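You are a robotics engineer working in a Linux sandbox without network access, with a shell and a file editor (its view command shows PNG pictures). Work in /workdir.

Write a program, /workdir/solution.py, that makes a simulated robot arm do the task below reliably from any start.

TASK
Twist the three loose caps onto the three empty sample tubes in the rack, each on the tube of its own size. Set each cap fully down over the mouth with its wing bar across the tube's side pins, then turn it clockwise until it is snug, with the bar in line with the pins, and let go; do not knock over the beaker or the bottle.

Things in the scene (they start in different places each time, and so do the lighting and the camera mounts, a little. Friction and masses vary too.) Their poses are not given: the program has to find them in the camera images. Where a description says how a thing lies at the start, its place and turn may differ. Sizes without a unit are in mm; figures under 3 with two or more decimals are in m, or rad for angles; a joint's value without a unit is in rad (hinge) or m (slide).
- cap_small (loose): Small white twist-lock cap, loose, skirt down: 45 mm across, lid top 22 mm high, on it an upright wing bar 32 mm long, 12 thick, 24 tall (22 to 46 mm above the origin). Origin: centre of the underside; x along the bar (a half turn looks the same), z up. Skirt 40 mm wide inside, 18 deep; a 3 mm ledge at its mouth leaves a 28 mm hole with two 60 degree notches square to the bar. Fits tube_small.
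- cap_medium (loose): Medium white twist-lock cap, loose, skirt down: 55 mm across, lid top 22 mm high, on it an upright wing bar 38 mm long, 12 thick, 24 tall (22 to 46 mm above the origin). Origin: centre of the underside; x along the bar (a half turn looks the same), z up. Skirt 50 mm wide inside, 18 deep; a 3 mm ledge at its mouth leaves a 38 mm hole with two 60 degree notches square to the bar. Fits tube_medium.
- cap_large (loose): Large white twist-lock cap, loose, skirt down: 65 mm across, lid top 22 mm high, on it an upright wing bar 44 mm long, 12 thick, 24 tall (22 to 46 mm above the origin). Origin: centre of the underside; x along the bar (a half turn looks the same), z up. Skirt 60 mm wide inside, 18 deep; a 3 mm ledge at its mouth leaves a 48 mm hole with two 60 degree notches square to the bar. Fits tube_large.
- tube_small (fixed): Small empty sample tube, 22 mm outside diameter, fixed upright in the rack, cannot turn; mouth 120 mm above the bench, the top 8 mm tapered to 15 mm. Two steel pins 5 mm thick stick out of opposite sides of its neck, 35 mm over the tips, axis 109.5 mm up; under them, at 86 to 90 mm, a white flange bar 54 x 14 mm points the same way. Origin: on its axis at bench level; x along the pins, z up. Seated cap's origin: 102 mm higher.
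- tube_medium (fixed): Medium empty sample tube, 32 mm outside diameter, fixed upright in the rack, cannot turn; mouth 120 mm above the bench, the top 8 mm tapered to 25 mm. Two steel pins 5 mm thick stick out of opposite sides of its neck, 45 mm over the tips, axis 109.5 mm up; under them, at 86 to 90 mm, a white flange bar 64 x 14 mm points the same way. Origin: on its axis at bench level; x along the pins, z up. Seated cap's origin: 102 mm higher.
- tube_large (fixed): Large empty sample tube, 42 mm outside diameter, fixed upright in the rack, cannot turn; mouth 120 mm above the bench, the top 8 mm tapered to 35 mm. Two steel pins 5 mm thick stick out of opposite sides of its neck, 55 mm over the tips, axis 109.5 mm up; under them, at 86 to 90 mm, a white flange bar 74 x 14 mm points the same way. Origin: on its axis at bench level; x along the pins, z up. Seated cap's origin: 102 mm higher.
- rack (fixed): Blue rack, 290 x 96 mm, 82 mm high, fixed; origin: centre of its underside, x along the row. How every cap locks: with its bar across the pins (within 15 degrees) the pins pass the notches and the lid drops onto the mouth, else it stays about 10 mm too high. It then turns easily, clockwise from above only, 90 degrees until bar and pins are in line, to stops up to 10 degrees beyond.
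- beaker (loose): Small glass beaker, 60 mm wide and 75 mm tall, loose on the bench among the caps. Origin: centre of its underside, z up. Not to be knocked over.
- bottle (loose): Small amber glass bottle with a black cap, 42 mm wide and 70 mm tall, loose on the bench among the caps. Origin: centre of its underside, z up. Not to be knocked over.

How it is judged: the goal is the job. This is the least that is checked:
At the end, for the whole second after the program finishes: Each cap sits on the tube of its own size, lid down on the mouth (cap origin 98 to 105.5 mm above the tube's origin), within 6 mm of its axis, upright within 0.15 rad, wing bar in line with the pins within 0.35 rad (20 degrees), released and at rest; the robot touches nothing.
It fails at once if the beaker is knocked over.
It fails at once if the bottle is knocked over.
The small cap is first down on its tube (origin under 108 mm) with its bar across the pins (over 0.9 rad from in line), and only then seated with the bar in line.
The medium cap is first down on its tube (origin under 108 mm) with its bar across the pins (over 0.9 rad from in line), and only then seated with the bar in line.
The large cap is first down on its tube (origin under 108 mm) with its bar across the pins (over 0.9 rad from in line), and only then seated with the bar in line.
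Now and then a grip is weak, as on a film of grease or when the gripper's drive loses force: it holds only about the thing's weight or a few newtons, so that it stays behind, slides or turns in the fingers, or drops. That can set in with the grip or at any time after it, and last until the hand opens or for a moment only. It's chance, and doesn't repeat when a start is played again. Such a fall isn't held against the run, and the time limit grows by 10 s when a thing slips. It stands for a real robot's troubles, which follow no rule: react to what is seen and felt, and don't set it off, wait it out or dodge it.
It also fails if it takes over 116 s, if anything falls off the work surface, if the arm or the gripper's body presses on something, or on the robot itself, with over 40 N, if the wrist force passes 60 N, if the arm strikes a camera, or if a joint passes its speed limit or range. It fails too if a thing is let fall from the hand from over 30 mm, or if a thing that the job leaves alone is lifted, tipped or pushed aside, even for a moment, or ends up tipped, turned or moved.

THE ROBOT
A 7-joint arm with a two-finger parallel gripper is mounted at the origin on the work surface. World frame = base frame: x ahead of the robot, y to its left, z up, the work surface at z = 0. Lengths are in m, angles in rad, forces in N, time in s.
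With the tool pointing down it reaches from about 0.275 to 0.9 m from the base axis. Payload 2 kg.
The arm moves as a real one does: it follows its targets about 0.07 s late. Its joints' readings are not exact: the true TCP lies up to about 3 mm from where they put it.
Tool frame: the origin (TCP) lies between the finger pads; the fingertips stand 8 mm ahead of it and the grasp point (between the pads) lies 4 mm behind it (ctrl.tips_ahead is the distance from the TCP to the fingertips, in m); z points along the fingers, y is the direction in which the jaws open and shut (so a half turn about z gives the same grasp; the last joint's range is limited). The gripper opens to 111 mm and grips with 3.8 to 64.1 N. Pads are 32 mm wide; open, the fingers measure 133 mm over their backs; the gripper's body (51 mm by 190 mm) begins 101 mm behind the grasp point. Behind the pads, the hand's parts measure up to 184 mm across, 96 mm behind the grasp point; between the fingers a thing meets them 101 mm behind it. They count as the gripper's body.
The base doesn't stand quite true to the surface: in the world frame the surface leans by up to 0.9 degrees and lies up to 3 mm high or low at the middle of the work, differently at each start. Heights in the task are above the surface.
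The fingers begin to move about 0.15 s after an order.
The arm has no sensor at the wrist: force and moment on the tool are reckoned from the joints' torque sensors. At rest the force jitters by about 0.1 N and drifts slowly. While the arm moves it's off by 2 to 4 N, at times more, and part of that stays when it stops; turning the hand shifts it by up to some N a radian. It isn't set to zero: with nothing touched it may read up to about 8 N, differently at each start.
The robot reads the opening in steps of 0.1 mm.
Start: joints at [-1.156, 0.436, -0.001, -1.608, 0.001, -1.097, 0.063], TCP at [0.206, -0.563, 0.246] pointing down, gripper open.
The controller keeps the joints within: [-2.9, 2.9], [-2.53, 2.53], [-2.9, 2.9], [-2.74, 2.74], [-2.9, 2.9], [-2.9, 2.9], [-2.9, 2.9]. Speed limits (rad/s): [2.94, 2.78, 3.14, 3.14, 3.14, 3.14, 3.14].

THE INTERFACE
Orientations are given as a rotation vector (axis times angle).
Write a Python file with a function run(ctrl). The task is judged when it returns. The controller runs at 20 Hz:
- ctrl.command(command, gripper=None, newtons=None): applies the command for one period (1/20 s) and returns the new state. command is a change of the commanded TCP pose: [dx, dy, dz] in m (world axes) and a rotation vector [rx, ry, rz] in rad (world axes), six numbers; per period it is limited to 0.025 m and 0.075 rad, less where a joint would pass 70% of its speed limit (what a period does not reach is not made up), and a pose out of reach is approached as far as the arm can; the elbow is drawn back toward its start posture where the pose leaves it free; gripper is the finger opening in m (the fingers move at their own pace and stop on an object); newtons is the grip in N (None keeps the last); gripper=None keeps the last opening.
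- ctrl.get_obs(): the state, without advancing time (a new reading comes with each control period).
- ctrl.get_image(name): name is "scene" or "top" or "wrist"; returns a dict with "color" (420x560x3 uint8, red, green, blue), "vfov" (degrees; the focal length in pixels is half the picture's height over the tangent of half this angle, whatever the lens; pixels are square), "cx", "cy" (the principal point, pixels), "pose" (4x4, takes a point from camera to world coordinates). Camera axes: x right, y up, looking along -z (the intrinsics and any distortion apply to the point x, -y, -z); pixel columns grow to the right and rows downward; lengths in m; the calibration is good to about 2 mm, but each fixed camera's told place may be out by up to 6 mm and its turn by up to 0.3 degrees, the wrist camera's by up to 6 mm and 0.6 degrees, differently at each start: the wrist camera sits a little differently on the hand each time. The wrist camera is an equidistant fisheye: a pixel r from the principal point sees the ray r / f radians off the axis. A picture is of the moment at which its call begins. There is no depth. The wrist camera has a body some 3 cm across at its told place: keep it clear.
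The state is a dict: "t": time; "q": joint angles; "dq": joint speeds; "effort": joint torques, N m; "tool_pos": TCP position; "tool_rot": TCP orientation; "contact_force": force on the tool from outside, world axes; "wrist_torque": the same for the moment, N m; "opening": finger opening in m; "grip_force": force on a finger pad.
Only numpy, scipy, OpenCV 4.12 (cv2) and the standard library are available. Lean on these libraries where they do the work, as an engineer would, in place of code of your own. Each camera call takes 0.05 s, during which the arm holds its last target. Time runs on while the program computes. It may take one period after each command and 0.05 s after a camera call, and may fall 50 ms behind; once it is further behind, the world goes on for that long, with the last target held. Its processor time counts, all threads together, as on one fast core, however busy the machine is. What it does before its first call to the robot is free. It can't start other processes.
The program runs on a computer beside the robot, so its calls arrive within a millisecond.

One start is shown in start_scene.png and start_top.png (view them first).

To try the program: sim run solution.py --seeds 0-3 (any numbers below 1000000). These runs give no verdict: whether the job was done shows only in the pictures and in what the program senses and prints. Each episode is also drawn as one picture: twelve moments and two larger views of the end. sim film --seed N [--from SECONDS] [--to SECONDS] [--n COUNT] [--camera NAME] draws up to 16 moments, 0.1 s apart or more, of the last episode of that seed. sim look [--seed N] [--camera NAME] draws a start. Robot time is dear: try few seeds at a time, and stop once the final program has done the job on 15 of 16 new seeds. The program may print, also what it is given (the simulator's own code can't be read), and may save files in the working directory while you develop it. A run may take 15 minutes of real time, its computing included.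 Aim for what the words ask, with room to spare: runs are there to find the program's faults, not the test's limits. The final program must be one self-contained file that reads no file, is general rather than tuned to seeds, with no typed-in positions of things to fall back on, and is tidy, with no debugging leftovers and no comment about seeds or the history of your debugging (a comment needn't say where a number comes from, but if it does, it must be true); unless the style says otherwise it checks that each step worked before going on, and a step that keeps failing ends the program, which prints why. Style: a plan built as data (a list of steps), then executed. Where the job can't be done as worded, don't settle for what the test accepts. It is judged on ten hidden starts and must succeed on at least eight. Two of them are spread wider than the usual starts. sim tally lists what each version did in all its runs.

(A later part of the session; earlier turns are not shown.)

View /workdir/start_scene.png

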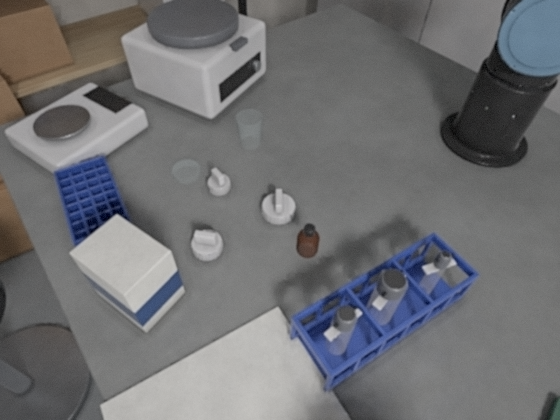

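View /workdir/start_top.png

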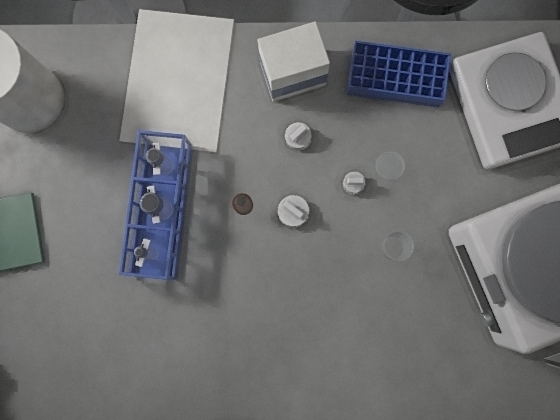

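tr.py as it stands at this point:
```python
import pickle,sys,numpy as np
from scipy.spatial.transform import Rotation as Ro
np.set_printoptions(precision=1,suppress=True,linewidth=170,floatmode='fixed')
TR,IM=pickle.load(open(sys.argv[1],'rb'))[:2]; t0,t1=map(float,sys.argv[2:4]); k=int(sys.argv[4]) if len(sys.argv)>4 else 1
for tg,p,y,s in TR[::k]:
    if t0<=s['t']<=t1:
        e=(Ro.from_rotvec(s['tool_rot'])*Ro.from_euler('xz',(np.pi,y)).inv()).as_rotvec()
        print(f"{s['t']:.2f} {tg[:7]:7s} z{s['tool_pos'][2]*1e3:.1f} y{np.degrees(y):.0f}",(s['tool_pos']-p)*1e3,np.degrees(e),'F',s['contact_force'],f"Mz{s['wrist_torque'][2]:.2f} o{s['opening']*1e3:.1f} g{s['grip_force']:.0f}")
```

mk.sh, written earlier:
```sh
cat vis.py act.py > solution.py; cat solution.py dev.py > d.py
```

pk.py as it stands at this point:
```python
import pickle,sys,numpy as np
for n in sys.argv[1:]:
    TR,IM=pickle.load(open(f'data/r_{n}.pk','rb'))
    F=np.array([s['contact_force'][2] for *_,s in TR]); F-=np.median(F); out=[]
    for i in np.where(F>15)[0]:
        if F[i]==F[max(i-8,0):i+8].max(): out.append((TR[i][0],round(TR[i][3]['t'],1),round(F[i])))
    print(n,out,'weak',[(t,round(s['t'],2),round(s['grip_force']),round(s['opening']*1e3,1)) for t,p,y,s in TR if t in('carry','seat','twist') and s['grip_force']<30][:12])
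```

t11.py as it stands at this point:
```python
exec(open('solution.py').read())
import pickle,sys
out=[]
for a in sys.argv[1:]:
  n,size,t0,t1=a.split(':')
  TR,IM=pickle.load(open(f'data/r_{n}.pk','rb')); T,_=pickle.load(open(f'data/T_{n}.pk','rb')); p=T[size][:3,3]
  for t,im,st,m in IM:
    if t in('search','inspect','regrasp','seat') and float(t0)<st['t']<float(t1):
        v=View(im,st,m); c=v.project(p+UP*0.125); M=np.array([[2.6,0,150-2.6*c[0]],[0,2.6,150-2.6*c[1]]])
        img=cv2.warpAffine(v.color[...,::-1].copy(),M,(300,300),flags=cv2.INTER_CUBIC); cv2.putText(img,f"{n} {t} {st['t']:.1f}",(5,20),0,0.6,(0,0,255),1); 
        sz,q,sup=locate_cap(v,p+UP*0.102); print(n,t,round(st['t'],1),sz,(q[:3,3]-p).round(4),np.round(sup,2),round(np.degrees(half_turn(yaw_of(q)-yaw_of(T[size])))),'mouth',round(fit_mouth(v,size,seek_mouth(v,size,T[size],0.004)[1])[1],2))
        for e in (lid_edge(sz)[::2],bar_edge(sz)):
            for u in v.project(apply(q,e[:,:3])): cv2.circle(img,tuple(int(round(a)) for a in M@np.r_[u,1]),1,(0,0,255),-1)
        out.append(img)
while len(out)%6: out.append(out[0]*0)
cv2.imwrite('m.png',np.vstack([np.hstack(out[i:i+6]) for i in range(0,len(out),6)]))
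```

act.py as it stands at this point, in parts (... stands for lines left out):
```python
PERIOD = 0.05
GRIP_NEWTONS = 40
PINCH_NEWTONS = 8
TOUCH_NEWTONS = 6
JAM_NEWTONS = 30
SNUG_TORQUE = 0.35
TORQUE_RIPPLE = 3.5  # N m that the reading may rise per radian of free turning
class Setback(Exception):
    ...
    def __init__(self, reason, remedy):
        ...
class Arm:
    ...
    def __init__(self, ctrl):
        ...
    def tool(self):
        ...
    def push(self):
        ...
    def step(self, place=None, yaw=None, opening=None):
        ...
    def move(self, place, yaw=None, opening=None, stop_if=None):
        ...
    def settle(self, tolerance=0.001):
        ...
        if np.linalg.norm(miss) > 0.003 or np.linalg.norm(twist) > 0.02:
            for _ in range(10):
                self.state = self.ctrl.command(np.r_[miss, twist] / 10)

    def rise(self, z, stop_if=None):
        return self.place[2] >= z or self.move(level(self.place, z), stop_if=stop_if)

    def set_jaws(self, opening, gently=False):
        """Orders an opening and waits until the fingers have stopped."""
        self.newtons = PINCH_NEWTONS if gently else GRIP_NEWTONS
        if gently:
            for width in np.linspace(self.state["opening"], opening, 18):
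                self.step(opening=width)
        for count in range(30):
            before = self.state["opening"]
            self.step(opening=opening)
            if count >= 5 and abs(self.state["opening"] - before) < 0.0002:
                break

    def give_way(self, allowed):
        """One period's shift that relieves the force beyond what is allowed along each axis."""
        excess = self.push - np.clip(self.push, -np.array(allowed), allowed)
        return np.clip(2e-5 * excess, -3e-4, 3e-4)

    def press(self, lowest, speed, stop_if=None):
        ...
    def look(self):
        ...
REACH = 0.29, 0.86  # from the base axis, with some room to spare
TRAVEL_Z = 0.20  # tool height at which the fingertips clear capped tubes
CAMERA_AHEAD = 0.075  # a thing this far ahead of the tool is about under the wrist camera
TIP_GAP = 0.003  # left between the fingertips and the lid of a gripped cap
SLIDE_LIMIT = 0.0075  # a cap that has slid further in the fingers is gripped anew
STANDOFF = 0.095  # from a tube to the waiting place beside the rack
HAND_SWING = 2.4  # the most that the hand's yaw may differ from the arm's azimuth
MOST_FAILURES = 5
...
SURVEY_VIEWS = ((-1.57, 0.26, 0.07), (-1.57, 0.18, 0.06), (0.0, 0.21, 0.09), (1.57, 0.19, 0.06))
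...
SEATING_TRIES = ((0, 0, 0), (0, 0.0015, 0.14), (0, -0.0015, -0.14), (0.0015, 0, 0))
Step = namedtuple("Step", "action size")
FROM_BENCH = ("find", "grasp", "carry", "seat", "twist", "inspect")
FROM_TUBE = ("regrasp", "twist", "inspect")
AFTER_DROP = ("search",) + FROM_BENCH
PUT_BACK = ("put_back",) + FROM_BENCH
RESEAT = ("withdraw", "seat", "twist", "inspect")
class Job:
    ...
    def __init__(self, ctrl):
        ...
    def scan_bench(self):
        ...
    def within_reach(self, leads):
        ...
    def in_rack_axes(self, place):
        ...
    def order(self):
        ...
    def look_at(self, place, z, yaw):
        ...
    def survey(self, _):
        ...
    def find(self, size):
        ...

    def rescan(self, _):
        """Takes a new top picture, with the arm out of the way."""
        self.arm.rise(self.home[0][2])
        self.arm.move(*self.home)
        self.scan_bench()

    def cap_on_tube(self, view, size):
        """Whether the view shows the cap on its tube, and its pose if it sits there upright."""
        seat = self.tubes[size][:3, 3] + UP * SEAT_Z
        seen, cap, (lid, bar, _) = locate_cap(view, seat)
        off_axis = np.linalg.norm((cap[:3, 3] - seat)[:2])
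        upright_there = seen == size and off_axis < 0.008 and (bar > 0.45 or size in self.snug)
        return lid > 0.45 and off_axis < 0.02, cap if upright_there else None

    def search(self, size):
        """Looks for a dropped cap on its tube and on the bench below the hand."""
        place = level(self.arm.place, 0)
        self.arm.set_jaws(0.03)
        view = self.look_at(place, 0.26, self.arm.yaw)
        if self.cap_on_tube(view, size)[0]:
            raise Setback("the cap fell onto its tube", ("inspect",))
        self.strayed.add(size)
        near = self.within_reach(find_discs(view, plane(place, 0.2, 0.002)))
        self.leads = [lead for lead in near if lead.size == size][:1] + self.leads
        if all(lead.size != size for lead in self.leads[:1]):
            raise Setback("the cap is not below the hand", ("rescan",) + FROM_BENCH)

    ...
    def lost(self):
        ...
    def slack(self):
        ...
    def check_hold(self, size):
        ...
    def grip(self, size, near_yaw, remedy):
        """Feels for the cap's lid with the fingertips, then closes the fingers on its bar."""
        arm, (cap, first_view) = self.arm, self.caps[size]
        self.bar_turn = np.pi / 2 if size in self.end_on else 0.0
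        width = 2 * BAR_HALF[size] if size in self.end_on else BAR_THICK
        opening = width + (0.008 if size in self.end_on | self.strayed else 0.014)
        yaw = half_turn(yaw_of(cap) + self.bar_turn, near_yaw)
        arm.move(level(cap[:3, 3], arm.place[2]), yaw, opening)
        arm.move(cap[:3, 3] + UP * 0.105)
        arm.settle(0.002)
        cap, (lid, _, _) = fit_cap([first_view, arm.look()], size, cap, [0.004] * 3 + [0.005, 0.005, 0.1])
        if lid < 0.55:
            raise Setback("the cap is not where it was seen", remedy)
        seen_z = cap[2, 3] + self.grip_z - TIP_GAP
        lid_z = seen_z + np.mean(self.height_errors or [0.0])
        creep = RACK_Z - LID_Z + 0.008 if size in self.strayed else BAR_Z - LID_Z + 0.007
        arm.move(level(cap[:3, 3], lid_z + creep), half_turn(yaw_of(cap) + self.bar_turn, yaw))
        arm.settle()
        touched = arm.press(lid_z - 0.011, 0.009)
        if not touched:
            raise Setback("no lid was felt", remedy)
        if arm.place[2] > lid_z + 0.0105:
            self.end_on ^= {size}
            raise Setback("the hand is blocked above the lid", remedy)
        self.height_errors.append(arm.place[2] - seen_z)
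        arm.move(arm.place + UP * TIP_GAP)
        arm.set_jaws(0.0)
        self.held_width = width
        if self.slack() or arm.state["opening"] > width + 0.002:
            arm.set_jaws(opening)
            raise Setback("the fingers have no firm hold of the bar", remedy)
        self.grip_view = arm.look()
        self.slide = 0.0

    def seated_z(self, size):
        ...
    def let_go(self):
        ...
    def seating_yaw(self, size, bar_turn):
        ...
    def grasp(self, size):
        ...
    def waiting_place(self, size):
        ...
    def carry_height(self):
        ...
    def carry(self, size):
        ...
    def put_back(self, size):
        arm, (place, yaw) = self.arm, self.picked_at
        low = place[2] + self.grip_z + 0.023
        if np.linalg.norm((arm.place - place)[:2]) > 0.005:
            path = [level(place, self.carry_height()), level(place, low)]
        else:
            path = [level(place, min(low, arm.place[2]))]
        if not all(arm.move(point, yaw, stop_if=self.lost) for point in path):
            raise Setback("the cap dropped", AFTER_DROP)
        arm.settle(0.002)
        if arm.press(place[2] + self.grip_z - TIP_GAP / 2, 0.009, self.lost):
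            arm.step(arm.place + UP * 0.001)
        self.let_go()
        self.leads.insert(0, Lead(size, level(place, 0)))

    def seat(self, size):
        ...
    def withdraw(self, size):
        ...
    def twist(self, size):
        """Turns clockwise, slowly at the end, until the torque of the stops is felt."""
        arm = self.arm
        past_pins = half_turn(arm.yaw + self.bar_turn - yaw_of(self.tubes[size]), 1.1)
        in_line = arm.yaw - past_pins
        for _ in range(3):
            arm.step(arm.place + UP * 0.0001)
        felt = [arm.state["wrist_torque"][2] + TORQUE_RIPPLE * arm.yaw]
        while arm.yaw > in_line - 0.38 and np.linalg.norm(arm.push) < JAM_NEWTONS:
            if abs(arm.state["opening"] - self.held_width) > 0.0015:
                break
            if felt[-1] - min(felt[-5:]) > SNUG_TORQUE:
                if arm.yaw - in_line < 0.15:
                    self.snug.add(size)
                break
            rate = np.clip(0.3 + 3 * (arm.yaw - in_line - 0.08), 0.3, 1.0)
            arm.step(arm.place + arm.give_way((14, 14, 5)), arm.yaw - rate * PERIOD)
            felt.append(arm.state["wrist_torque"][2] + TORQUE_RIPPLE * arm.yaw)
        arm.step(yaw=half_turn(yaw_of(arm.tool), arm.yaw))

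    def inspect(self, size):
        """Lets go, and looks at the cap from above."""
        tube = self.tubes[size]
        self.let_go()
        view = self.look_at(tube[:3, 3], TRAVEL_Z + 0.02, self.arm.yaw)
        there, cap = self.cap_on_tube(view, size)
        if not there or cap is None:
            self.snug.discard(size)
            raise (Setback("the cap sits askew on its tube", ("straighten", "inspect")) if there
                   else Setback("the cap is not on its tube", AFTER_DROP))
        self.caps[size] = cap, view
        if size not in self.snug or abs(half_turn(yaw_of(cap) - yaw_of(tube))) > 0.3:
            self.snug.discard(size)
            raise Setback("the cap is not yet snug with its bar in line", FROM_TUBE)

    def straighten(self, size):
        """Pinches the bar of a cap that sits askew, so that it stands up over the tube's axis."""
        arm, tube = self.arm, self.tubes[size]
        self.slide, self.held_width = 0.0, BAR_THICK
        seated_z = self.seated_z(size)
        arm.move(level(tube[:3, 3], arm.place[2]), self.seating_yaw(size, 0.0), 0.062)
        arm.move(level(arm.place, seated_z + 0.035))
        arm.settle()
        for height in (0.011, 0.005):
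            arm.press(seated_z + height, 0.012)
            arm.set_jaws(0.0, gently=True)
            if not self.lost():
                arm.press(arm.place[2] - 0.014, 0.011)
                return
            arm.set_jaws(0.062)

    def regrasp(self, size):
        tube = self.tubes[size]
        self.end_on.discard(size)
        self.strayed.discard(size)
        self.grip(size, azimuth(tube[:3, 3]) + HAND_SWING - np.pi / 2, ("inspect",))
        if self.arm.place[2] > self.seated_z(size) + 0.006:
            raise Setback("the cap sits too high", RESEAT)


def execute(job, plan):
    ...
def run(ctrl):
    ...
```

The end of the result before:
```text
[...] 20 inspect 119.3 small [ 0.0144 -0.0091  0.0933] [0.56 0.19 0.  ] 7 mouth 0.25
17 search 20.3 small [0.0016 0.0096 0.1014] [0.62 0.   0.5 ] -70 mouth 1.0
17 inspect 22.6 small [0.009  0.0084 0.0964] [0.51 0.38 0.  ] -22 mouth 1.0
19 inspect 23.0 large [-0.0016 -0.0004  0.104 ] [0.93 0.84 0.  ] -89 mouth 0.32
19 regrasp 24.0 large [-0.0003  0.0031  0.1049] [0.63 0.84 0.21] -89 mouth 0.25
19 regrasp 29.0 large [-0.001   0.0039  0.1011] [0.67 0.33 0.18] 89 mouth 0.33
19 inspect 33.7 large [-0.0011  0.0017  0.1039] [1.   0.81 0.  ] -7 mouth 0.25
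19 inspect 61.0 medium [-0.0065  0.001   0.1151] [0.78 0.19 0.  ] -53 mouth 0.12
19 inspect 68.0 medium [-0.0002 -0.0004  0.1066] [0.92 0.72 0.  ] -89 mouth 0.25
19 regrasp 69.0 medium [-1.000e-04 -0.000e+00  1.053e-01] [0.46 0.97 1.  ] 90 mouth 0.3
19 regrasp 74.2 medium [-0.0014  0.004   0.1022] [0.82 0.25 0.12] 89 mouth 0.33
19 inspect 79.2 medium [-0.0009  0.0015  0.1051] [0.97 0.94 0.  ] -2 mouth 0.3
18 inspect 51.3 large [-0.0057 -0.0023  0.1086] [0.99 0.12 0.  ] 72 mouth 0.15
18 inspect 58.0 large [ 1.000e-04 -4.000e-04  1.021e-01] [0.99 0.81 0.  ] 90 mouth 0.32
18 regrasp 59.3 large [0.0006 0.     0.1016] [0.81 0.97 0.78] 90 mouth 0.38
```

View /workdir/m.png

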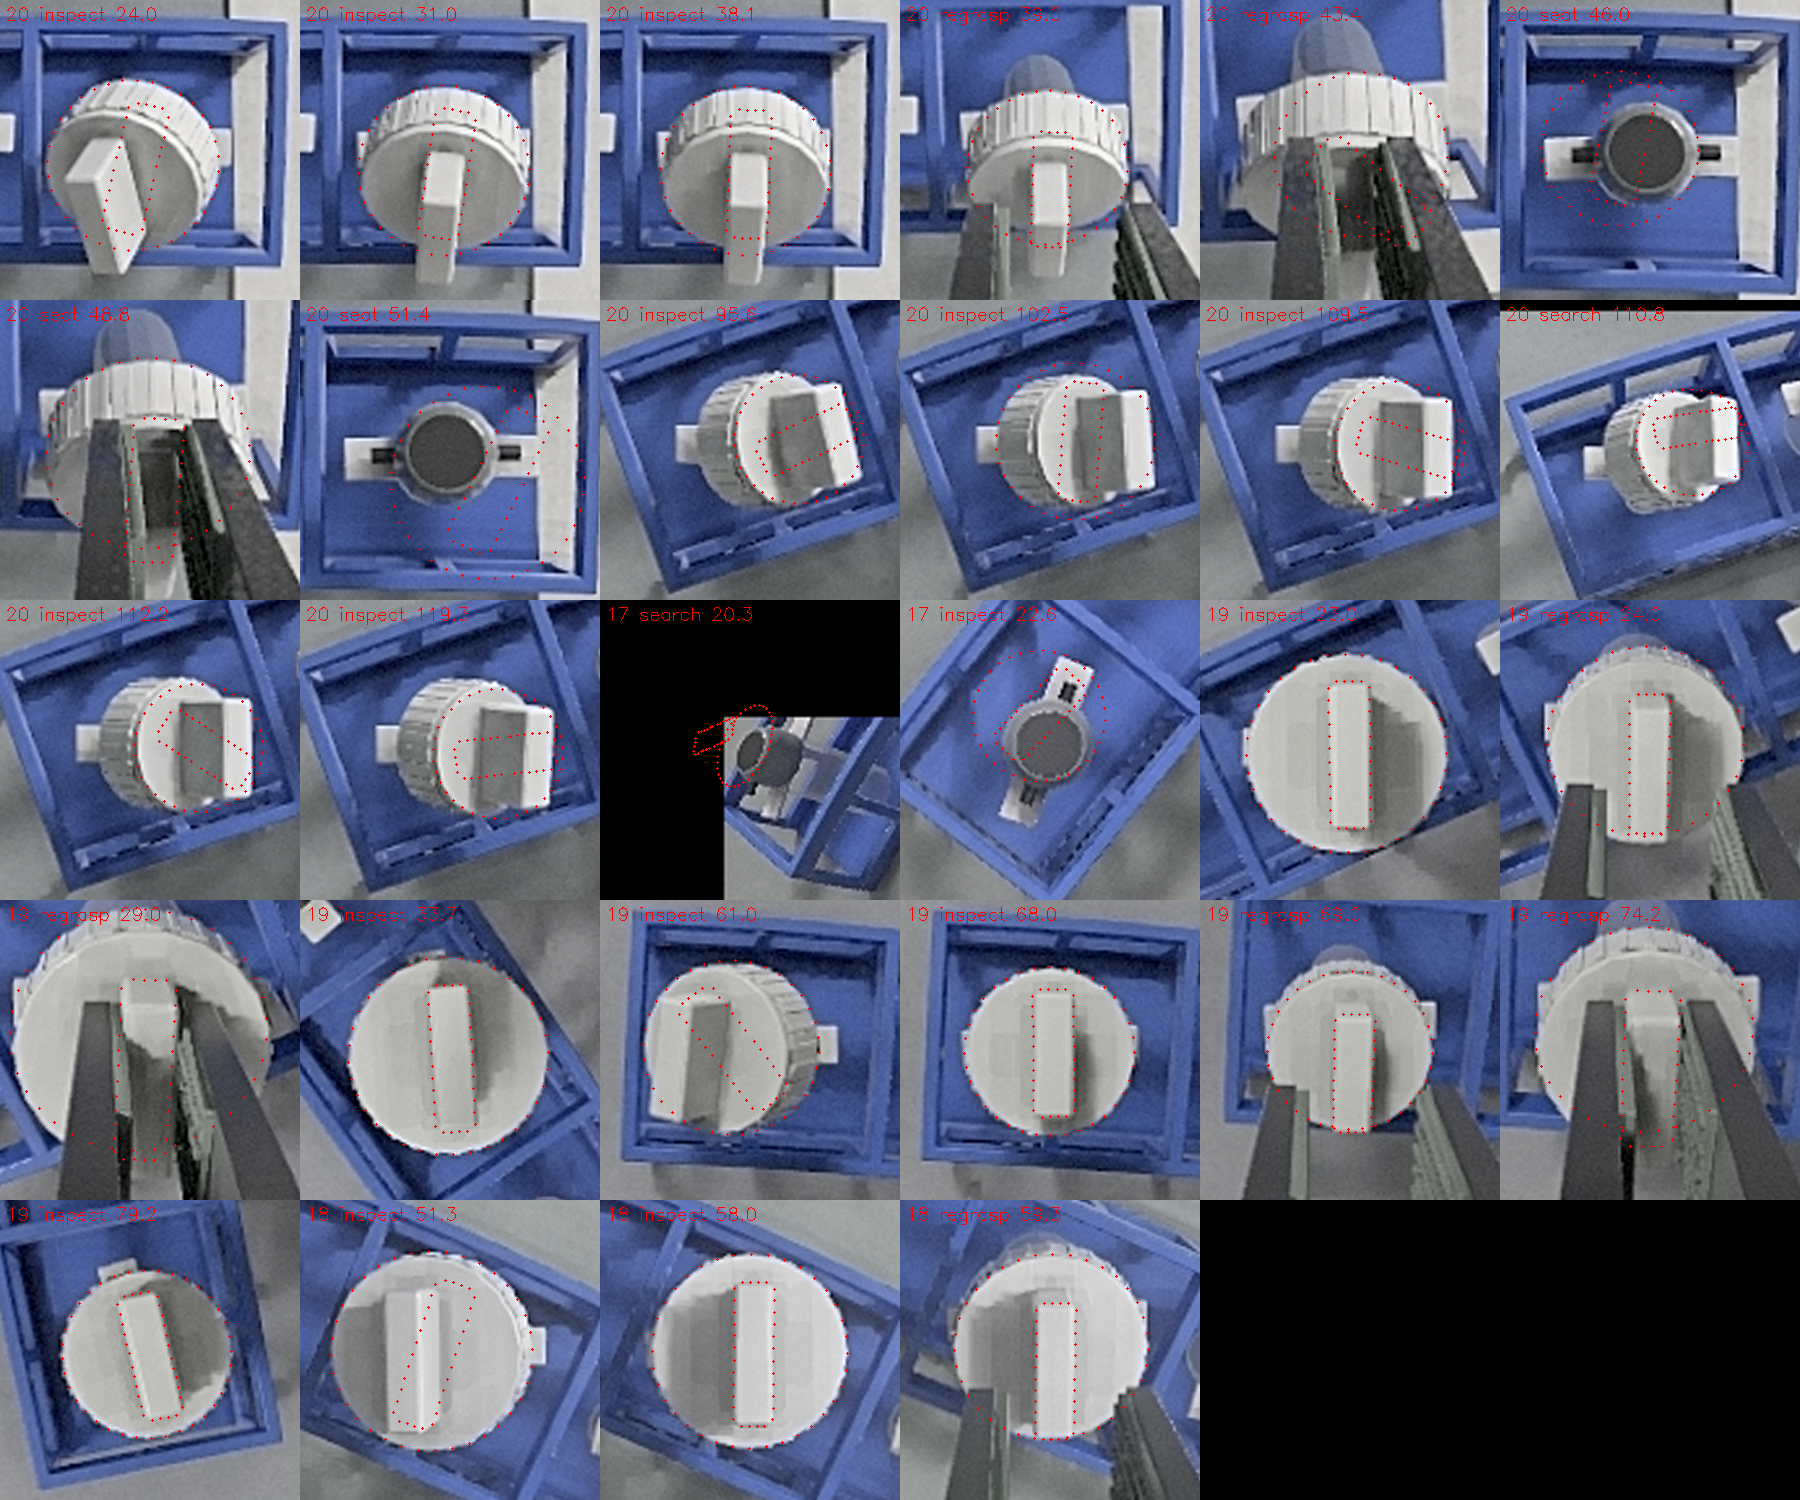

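```bash
cd /workdir; python3 tr.py data/r_20.pk 97.6 101.2 3; python3 tr.py data/r_19.pk 76.2 77.8 2; cat > t12.py <<'E'
exec(open('solution.py').read())
import pickle,sys
np.set_printoptions(precision=1,suppress=True,linewidth=200)
for n in map(int,sys.argv[1:]):
  TR,IM=pickle.load(open(f'data/r_{n}.pk','rb')); T,_=pickle.load(open(f'data/T_{n}.pk','rb'))
  for i,(t,im,st,m) in enumerate(IM):
    if t=='hover' and IM[i-1][0]=='seat':
        a,b=View(*IM[i-1][1:]),View(im,st,m); r=[]
        for s in SIZES:
            (p,u),(q,w)=[fit_mouth(v,s,seek_mouth(v,s,T[s],0.004)[1]) for v in (a,b)]
            if min(u,w)>0.8: r.append((s[0],((q[:3,3]-p[:3,3])@b.tool[:3,:2]*1e3)))
        print(n,round(st['t']),r)
B=[]
for n in range(2,21):
  TR,IM=pickle.load(open(f'data/r_{n}.pk','rb'))
  for t,im,st,m in IM:
    if t=='inspect':
        v=View(im,st,m); s,q,sup=locate_cap(v,level(v.tool[:3,3]+0.075*v.tool[:3,0],0.103)); B.append((s[0],round(float(sup[0]),2),round(float(sup[1]),2)))
print(sorted(B,key=lambda b:b[2]))
E
python3 t12.py 17 18 19 20
```

```text
97.69 straigh z160.2 y62 [0.0 0.0 0.8] [ 0.0 -0.0  0.0] F [ 3.7  3.5 -1.5] Mz-0.95 o62.0 g0
97.84 straigh z158.4 y62 [-0.0 -0.0  0.8] [ 0.0 -0.0  0.0] F [ 3.7  3.1 -1.3] Mz-0.91 o62.0 g0
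97.99 straigh z156.5 y62 [-0.1 -0.0  0.8] [-0.0 -0.0 -0.0] F [ 4.0  3.1 -1.0] Mz-0.93 o62.0 g0
98.14 straigh z154.7 y62 [-0.1 -0.0  0.7] [-0.0 -0.0 -0.0] F [ 3.8  3.3 -1.0] Mz-0.96 o62.0 g0
98.29 straigh z152.9 y62 [-0.1 -0.0  0.7] [-0.0 -0.0  0.0] F [ 3.9  3.7 -0.4] Mz-1.02 o62.0 g0
98.44 straigh z151.1 y62 [-0.1 -0.0  0.7] [-0.0 -0.0 -0.0] F [ 4.0  4.1 -0.3] Mz-1.07 o62.0 g0
98.59 straigh z149.3 y62 [-0.1 -0.0  0.7] [-0.0 -0.0 -0.0] F [ 3.9  3.9 -0.1] Mz-1.03 o62.0 g0
98.74 straigh z147.5 y62 [-0.1 -0.0  0.7] [-0.0 -0.0 -0.0] F [ 4.0  3.7 -0.3] Mz-1.03 o62.0 g0
98.89 straigh z145.7 y62 [-0.1 -0.0  0.7] [-0.0 -0.0  0.0] F [ 3.8  3.7 -0.4] Mz-0.98 o62.0 g0
99.04 straigh z143.9 y62 [-0.0 -0.1  0.8] [-0.0 -0.0  0.0] F [3.8 3.2 0.8] Mz-0.98 o62.0 g1
99.19 straigh z142.9 y62 [ 0.7 -0.5  0.3] [-0.0 -0.1 -0.0] F [4.6 1.8 5.8] Mz-1.06 o62.0 g3
99.34 straigh z142.9 y62 [ 0.8 -0.8  0.4] [-0.0 -0.1 -0.0] F [6.1 0.6 8.8] Mz-1.08 o59.7 g5
99.49 straigh z143.7 y62 [ 3.7 -2.0  1.1] [-0.1 -0.5 -0.0] F [12.5 -4.1 10.0] Mz-1.16 o49.5 g8
99.64 straigh z144.5 y62 [ 6.1 -2.7  2.0] [-0.1 -0.7 -0.0] F [15.2 -7.0 13.6] Mz-1.06 o42.0 g11
99.79 straigh z144.7 y62 [ 6.3 -2.9  2.1] [-0.1 -0.7 -0.0] F [15.2 -7.0 13.4] Mz-1.06 o41.0 g10
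99.94 straigh z144.8 y62 [ 6.5 -3.0  2.2] [-0.1 -0.8  0.0] F [15.3 -7.0 13.6] Mz-1.03 o40.5 g10
100.09 straigh z144.9 y62 [ 6.6 -3.0  2.3] [-0.1 -0.8  0.0] F [15.1 -7.2 13.5] Mz-0.99 o40.0 g10
100.24 straigh z145.0 y62 [ 6.7 -3.0  2.4] [-0.1 -0.8  0.1] F [15.1 -7.2 13.7] Mz-0.97 o39.4 g11
100.39 straigh z144.9 y62 [ 6.9 -3.0  3.5] [-0.1 -0.8  0.1] F [14.9 -7.8 14.9] Mz-0.97 o39.2 g11
100.54 straigh z143.9 y62 [ 7.9 -2.8  4.1] [-0.1 -0.9  0.1] F [15.1 -7.7 21.5] Mz-0.99 o39.6 g14
100.69 inspect z149.4 y62 [15.6 -4.2  5.3] [-0.2 -1.8  0.2] F [ 21.9 -13.2  47.0] Mz-0.83 o6.0 g44
100.84 inspect z149.1 y62 [10.1 -2.1  5.0] [ 0.1 -1.2 -0.1] F [10.0 -1.5 18.3] Mz-1.00 o21.5 g11
100.99 inspect z145.3 y62 [ 1.6 -1.6  1.1] [-0.0 -0.2 -0.1] F [ 3.9  0.2 12.7] Mz-1.15 o51.5 g6
101.14 inspect z145.0 y62 [ 1.4 -1.3  0.9] [-0.0 -0.2 -0.1] F [4.6 1.1 9.0] Mz-1.11 o53.8 g4
76.23 twist   z140.7 y1 [ 0.4 -0.4  1.1] [-0.0 -0.1  1.1] F [ 2.2 -0.7 -2.0] Mz0.51 o11.8 g40
76.33 twist   z140.4 y-1 [0.4 0.0 0.9] [ 0.0 -0.1  1.1] F [ 2.4  0.1 -1.2] Mz0.60 o11.8 g40
76.43 twist   z140.3 y-3 [0.4 0.4 0.7] [ 0.0 -0.1  1.1] F [ 2.4  0.6 -0.6] Mz0.72 o11.8 g40
76.53 twist   z140.3 y-4 [0.4 0.8 0.8] [ 0.1 -0.1  1.1] F [ 1.9  0.9 -1.9] Mz0.91 o11.8 g40
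76.63 twist   z140.3 y-6 [0.0 1.2 0.7] [ 0.1 -0.0  1.1] F [ 0.6  3.8 -0.7] Mz0.80 o11.8 g40
76.73 twist   z140.3 y-8 [-0.2  1.7  0.7] [ 0.1 -0.0  1.2] F [ 0.6  4.0 -1.2] Mz1.05 o11.8 g40
76.83 twist   z140.3 y-10 [-0.2  2.1  0.7] [0.1 0.0 1.3] F [ 0.1  4.9 -0.5] Mz1.20 o11.8 g40
76.93 twist   z140.3 y-11 [-0.2  2.4  0.7] [0.1 0.0 1.3] F [ 0.3  5.5 -0.5] Mz1.47 o11.8 g40
77.03 twist   z140.3 y-13 [-0.2  2.7  0.7] [0.2 0.0 1.4] F [ 0.6  6.4 -1.2] Mz1.63 o11.8 g40
77.13 twist   z140.3 y-15 [-0.2  2.8  0.8] [0.1 0.0 1.5] F [ 1.1  6.5 -1.3] Mz2.01 o12.1 g41
77.23 twist   z140.3 y-16 [-0.2  3.1  0.7] [0.2 0.0 1.6] F [ 0.7  6.9 -1.7] Mz2.19 o12.3 g41
77.33 inspect z140.3 y-15 [-0.3  3.2  0.7] [ 0.1  0.0 -0.0] F [0.2 6.9 3.2] Mz1.74 o12.2 g40
77.43 inspect z140.3 y-15 [-0.3  3.3  0.7] [0.2 0.0 0.3] F [ 1.0  6.2 -2.2] Mz1.62 o12.1 g40
77.53 inspect z140.6 y-15 [0.5 0.2 1.0] [-0.0 -0.1  0.1] F [ 3.5 -1.8 -1.8] Mz0.70 o23.5 g0
77.63 inspect z140.4 y-15 [ 0.5 -0.9  0.8] [-0.1 -0.1 -0.0] F [ 3.6 -1.9 -1.6] Mz0.73 o26.0 g0
77.73 inspect z140.0 y-15 [ 0.2 -0.6  0.5] [-0.0 -0.0 -0.0] F [ 3.7 -1.7 -1.5] Mz0.78 o26.2 g0
18 20 [('m', array([ 0.1, -0.1])), ('l', array([0., 0.]))]
18 48 [('m', array([ 0.1, -0. ]))]
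18 84 []
19 19 [('s', array([-0.4,  0.1])), ('m', array([-1. ,  0.4]))]
19 57 [('s', array([-0.1, -0.9]))]
19 92 []
20 20 []
20 47 []
20 53 []
20 72 [('s', array([-1.4,  0.4]))]
20 92 [('l', array([ 0. , -0.2]))]
[('m', 0.86, 0.06), ('l', 0.99, 0.12), ('m', 0.62, 0.16), ('m', 0.61, 0.16), ('s', 0.48, 0.16), ('m', 0.78, 0.19), ('m', 0.54, 0.19), ('m', 0.82, 0.22), ('m', 0.83, 0.22), ('m', 0.83, 0.25), ('m', 0.49, 0.25), ('s', 0.58, 0.25), ('m', 0.83, 0.28), ('s', 0.52, 0.28), ('m', 0.46, 0.31), ('m', 0.81, 0.31), ('m', 0.85, 0.31), ('s', 0.52, 0.31), ('s', 0.57, 0.34), ('s', 0.55, 0.34), ('s', 0.51, 0.38), ('s', 0.55, 0.38), ('m', 0.76, 0.44), ('s', 0.96, 0.5), ('m', 0.78, 0.53), ('s', 0.86, 0.56), ('s', 0.88, 0.59), ('m', 0.93, 0.66), ('l', 0.92, 0.69), ('s', 0.8, 0.69), ('l', 0.97, 0.72), ('l', 0.94, 0.72), ('m', 0.92, 0.72), ('s', 0.93, 0.75), ('m', 0.94, 0.75), ('l', 0.93, 0.75), ('l', 0.94, 0.75), ('l', 0.96, 0.78), ('s', 0.97, 0.81), ('l', 0.99, 0.81), ('s', 0.99, 0.81), ('m', 0.94, 0.81), ('m', 0.93, 0.81), ('l', 0.99, 0.81), ('l', 0.94, 0.81), ('l', 1.0, 0.81), ('m', 0.93, 0.84), ('m', 0.99, 0.84), ('m', 0.94, 0.84), ('s', 0.94, 0.84), ('s', 0.99, 0.84), ('l', 0.93, 0.84), ('m', 0.97, 0.88), ('s', 0.89, 0.88), ('m', 0.93, 0.88), ('l', 0.94, 0.88), ('s', 0.82, 0.88), ('s', 1.0, 0.88), ('m', 0.93, 0.88), ('m', 0.93, 0.88), ('m', 0.96, 0.88), ('s', 0.94, 0.88), ('l', 0.96, 0.88), ('m', 0.97, 0.88), ('s', 0.92, 0.88), ('l', 0.97, 0.91), ('l', 0.92, 0.91), ('l', 1.0, 0.91), ('l', 1.0, 0.94), ('l', 0.94, 0.94), ('l', 0.94, 0.94), ('s', 0.97, 0.94), ('m', 1.0, 0.94), ('m', 0.97, 0.94), ('s', 0.92, 0.94), ('s', 0.9, 0.97), ('s', 0.9, 0.97), ('m', 1.0, 0.97)]
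```

```bash
cd /workdir; python3 - <<'E'
def rep(a,b):
    global s
    assert s.count(a)==1,a
    s=s.replace(a,b)
def between(a,b,new):
    global s
    i=s.index(a);j=s.index(b,i); s=s[:i]+new+s[j:]
s=open('act.py').read()
between("    def set_jaws","        for count in range(30)",'''    def set_jaws(self, opening):
        """Orders an opening and waits until the fingers have stopped."""
''')
rep('''    def give_way(''','''    def grasp(self):
        self.newtons = GRIP_NEWTONS
        self.set_jaws(0.0)

    def pinch(self):
        """Closes the fingers slowly and lightly, and no further if they push the hand aside."""
        self.newtons = PINCH_NEWTONS
        for opening in np.arange(self.state["opening"], 0, -0.003):
            self.step(opening=opening)
            if np.linalg.norm(self.push) > 2 * TOUCH_NEWTONS:
                return
        self.set_jaws(0.0)

    def relax(self):
        """Takes the load off the hand by moving the target to where the hand is."""
        self.step(self.state["tool_pos"] + UP * 0.0002, half_turn(yaw_of(self.tool), self.yaw))

    def give_way(''')
rep("        arm.set_jaws(0.0)\n        self.held_width = width","        arm.grasp()\n        self.held_width = width")
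between("    def cap_on_tube","    def search",'''    def cap_on_tube(self, view, size):
        """The cap's pose and whether it stands upright, if the view shows it on its tube."""
        tube = self.tubes[size]
        seat = tube[:3, 3] + UP * SEAT_Z
        _, mouth = fit_mouth(view, size, seek_mouth(view, size, tube, 0.004)[1])
        seen, cap, (lid, bar, _) = locate_cap(view, seat)
        off_axis = np.linalg.norm((cap[:3, 3] - seat)[:2])
        if mouth > 0.75 or lid < 0.4 or off_axis > 0.025:
            return None, False
        if size in self.snug:
            return cap, off_axis < 0.008
        return cap, seen == size and off_axis < 0.005 and lid > 0.7 and bar > 0.45

''')
rep('''        if self.cap_on_tube(view, size)[0]:''','''        near_tube = np.linalg.norm((place - self.tubes[size][:3, 3])[:2]) < 0.06
        if near_tube and self.cap_on_tube(view, size)[0] is not None:''')
between("        there, cap = self","        if size not in self.snug or",'''        cap, level_there = self.cap_on_tube(view, size)
        self.caps[size] = cap, view
        if not level_there:
            self.snug.discard(size)
            if cap is None:
                raise Setback("the cap is not on its tube", AFTER_DROP)
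            raise Setback("the cap sits askew on its tube", ("straighten", "inspect"))
''')
between("    def straighten","    def regrasp",'''    def straighten(self, size):
        """Pinches the bar of a cap that sits askew, so that it stands up over the tube's axis."""
        arm, tube = self.arm, self.tubes[size]
        lean = apply(np.linalg.inv(tube), self.caps[size][0][:3, 3])
        end_on = abs(lean[1]) > abs(lean[0])
        self.slide, self.held_width = 0.0, 2 * BAR_HALF[size] if end_on else BAR_THICK
        seated_z, opening = self.seated_z(size), self.held_width + 0.064
        arm.move(level(tube[:3, 3], arm.place[2]), self.seating_yaw(size, np.pi / 2 * end_on), opening)
        arm.move(level(arm.place, seated_z + 0.027))
        arm.settle()
        for height in (0.010, 0.004):
            arm.press(seated_z + height, 0.012)
            arm.pinch()
            if not self.lost():
                arm.press(arm.place[2] - 0.012, 0.011)
                arm.relax()
                return
            arm.set_jaws(opening)
        raise Setback("no bar was felt over the tube", ("rescan",) + FROM_BENCH)

''')
rep("min(felt[-5:])","min(felt[-10:])")
rep("        arm.step(yaw=half_turn(yaw_of(arm.tool), arm.yaw))\n","        arm.relax()\n        for _ in range(3):\n            arm.step(yaw=arm.yaw + 0.005)\n")
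rep("self.grip_z + 0.023","self.grip_z + 0.03")
open('act.py','w').write(s)
E
echo > flags; sh mk.sh; cat d.py inj3.py > di.py; sim run di.py --seeds 12,15,18
```

```text
seed 12: ran (98.9 s, 1.9 s of it while the program computed)
  peaks (forces smoothed over 0.04 s; joint_speed as a share of its limit): {'wrist_N': 21.11, 'joint_speed': 0.49}
  printed:
    drop over tube
    20.8 s, seat (medium): the cap dropped
    22.8 s, search (medium): the cap fell onto its tube
    24.0 s, inspect (medium): the cap sits askew on its tube
    30.9 s, inspect (medium): the cap is not yet snug with its bar in line
    drop over tube
    54.1 s, seat (small): the cap dropped
    56.0 s, search (small): the cap fell onto its tube
    57.1 s, inspect (small): the cap sits askew on its tube
    62.7 s, inspect (small): the cap sits askew on its tube
    72.5 s, straighten (small): no bar was felt over the tube
    79.3 s, find (small): no upright cap of this size is to be seen
    83.9 s, find (small): no upright cap of this size is to be seen
    88.5 s, find (small): no upright cap of this size is to be seen
    93.0 s, find (small): no upright cap of this size is to be seen
    97.5 s, find (small): no upright cap of this size is to be seen
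    Stopped, as this keeps failing: find (small): no upright cap of this size is to be seen.
    r_23 tw-4 saw-2 z104 |
seed 15: ran (92.8 s, 0.65 s of it while the program computed)
  peaks (forces smoothed over 0.04 s; joint_speed as a share of its limit): {'wrist_N': 21.06, 'joint_speed': 0.49}
  printed:
    drop over tube
    21.1 s, seat (medium): the cap dropped
    23.1 s, search (medium): the cap fell onto its tube
    24.2 s, inspect (medium): the cap sits askew on its tube
    32.3 s, inspect (medium): the cap is not yet snug with its bar in line
    drop over tube
    58.3 s, seat (large): the cap dropped
    60.2 s, search (large): the cap fell onto its tube
    61.5 s, inspect (large): the cap is not yet snug with its bar in line
    All three caps are on and snug.
    r_22 tw-4 saw-0 z105 | tw-6 saw-4 z102 | s: seat+0.8 sl0 xy0.6 tw-4 saw+0 z105 |
seed 18: ran (78.58 s, 0.62 s of it while the program computed)
  peaks (forces smoothed over 0.04 s; joint_speed as a share of its limit): {'wrist_N': 21.38, 'joint_speed': 0.49}
  printed:
    drop over tube
    21.2 s, seat (large): the cap dropped
    23.1 s, search (large): the cap fell onto its tube
    24.3 s, inspect (large): the cap is not yet snug with its bar in line
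    drop over tube
    48.2 s, seat (medium): the cap dropped
    50.1 s, search (medium): the cap fell onto its tube
    51.2 s, inspect (medium): the cap sits askew on its tube
    58.2 s, inspect (medium): the cap sits askew on its tube
    65.2 s, inspect (medium): the cap sits askew on its tube
    71.1 s, inspect (medium): the cap sits askew on its tube
    77.2 s, inspect (medium): the cap sits askew on its tube
    Stopped, as this keeps failing: inspect (medium): the cap sits askew on its tube.
    r_21 tw-7 saw-6 z105 |
seed 12 drawn, picture: /workdir/pics/film_43_12.png
seed 15 drawn, picture: /workdir/pics/film_43_15.png
seed 18 drawn, picture: /workdir/pics/film_43_18.png
3 run
```

```bash
cd /workdir; python3 t11.py 21:medium:51:80 23:small:57:72; python3 tr.py data/r_21.pk 54 57.2 4;  python3 tr.py data/r_23.pk 59.5 62 4
```

View /workdir/m.png

View /workdir/pics/film_43_12.png

```text
21 inspect 51.2 medium [0.0062 0.0045 0.115 ] [0.74 0.19 0.  ] 23 mouth 0.32
21 inspect 58.2 medium [0.0013 0.0081 0.1145] [0.79 0.25 0.  ] 84 mouth 0.4
21 inspect 65.2 medium [0.0042 0.0079 0.1147] [0.82 0.25 0.  ] 72 mouth 0.5
21 inspect 71.1 medium [0.0058 0.007  0.1146] [0.72 0.16 0.  ] -4 mouth 0.4
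21 inspect 77.2 medium [0.0075 0.005  0.1139] [0.78 0.25 0.  ] 10 mouth 0.35
23 inspect 57.1 small [ 0.0175 -0.0028  0.0886] [0.54 0.28 0.  ] 16 mouth 0.38
23 inspect 62.7 medium [0.0084 0.0047 0.0939] [0.6  0.38 0.  ] 84 mouth 0.4
54.08 straigh z149.9 y90 [ 0.1 -0.4  1.0] [ 0.0 -0.0 -0.0] F [ 2.1 -7.8  0.3] Mz1.26 o76.0 g0
54.27 straigh z147.5 y90 [ 0.1 -0.4  1.0] [ 0.0 -0.0 -0.0] F [ 1.5 -7.4  0.0] Mz1.16 o76.0 g0
54.48 straigh z145.1 y90 [ 0.1 -0.4  1.0] [ 0.0 -0.0 -0.0] F [ 1.6 -7.3  0.2] Mz1.16 o76.0 g0
54.67 straigh z144.1 y90 [-0.1 -0.6  0.0] [ 0.0  0.0 -0.0] F [ 1.7 -7.2  0.5] Mz1.17 o76.0 g0
54.88 straigh z144.2 y90 [-0.3 -0.6  0.1] [ 0.0  0.0 -0.0] F [ 2.0 -7.1  0.6] Mz1.19 o65.6 g0
55.08 straigh z144.4 y90 [-0.1 -0.6  0.3] [ 0.0 -0.0 -0.0] F [ 2.0 -7.4  0.6] Mz1.21 o53.7 g0
55.27 straigh z144.4 y90 [ 0.1 -0.4  0.3] [ 0.1 -0.0 -0.0] F [ 2.0 -7.3  0.3] Mz1.20 o41.7 g0
55.48 straigh z144.4 y90 [ 0.2 -0.4  0.3] [ 0.1 -0.0 -0.0] F [ 1.7 -7.3  1.6] Mz1.22 o29.6 g2
55.67 straigh z145.0 y90 [ 0.9 -0.6  0.8] [ 0.0 -0.1 -0.0] F [ 1.3 -8.9  9.3] Mz1.16 o17.8 g6
55.88 straigh z145.1 y90 [ 1.1 -0.9  1.0] [ 0.0 -0.1  0.0] F [ 1.6 -9.1  7.5] Mz1.16 o13.5 g11
56.08 straigh z145.1 y90 [ 1.1 -0.9  1.0] [ 0.0 -0.1  0.0] F [ 2.0 -9.0  6.9] Mz1.16 o13.5 g11
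56.27 straigh z144.7 y90 [ 1.2 -1.1 -0.3] [-0.0 -0.1  0.0] F [-0.6 -9.4 18.5] Mz1.15 o13.5 g13
56.48 inspect z145.3 y90 [ 0.1 -0.2  0.3] [ 0.0 -0.0  0.1] F [ 1.2 -8.6  4.0] Mz1.13 o13.4 g10
56.67 inspect z145.2 y90 [-0.0 -0.0  0.3] [ 0.1 -0.0  0.0] F [ 1.5 -7.4  0.6] Mz1.17 o27.2 g0
56.88 inspect z145.3 y90 [-0.0 -0.6 -3.1] [ 0.0  0.0 -0.0] F [ 1.7 -7.4  0.1] Mz1.18 o27.6 g0
57.08 inspect z165.1 y90 [ -0.9  -1.0 -11.0] [-0.0  0.3 -0.1] F [ 2.5 -7.2 -0.4] Mz1.24 o27.6 g0
59.53 straigh z148.1 y62 [-0.0 -0.0  0.8] [ 0.0 -0.0  0.0] F [ 3.3  3.1 -0.4] Mz-0.85 o76.0 g0
59.73 straigh z145.7 y62 [-0.1 -0.0  0.7] [-0.0 -0.0  0.0] F [ 3.1  3.1 -0.7] Mz-0.82 o76.0 g0
59.93 straigh z143.2 y62 [-0.1 -0.0  0.7] [-0.0 -0.0  0.0] F [ 3.9  3.5 -0.2] Mz-0.96 o76.0 g0
60.13 straigh z140.9 y62 [-0.1 -0.1  0.2] [-0.0 -0.0 -0.0] F [ 4.0  3.3 -1.0] Mz-0.96 o76.0 g0
60.33 straigh z140.5 y62 [-0.3 -0.2 -0.2] [-0.0  0.0 -0.0] F [ 3.9  3.3 -0.8] Mz-0.94 o74.1 g0
60.53 straigh z140.7 y62 [ 0.5 -0.5  0.0] [-0.0 -0.1 -0.0] F [ 7.2 -0.1  3.0] Mz-0.91 o62.7 g2
60.73 straigh z142.0 y62 [ 4.1 -1.3  1.8] [-0.0 -0.5 -0.0] F [11.6 -4.0  8.5] Mz-0.86 o50.8 g5
60.93 straigh z143.0 y62 [-0.3 -0.1  0.5] [-0.0 -0.7  0.1] F [10.1 -2.3  6.9] Mz-0.92 o43.3 g5
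61.13 inspect z142.4 y62 [ 0.4 -0.4 -0.2] [-0.0 -0.0 -0.1] F [ 3.7  3.6 -1.0] Mz-0.95 o49.3 g0
61.33 inspect z142.2 y62 [-0.1 -0.2 -0.3] [-0.0  0.0 -0.0] F [ 3.8  3.4 -0.9] Mz-0.97 o57.2 g0
61.53 inspect z143.5 y62 [-1.9 -0.3 -9.0] [-0.1  0.3  0.0] F [ 4.4  3.3 -3.0] Mz-1.05 o57.3 g0
61.73 inspect z172.2 y62 [ -1.2   0.4 -10.3] [0.0 0.2 0.0] F [ 4.1  3.5 -1.6] Mz-0.99 o57.3 g0
61.93 inspect z200.3 y62 [0.0 1.1 0.3] [ 0.2 -0.1  0.0] F [3.6 3.8 0.7] Mz-0.95 o57.3 g0
```

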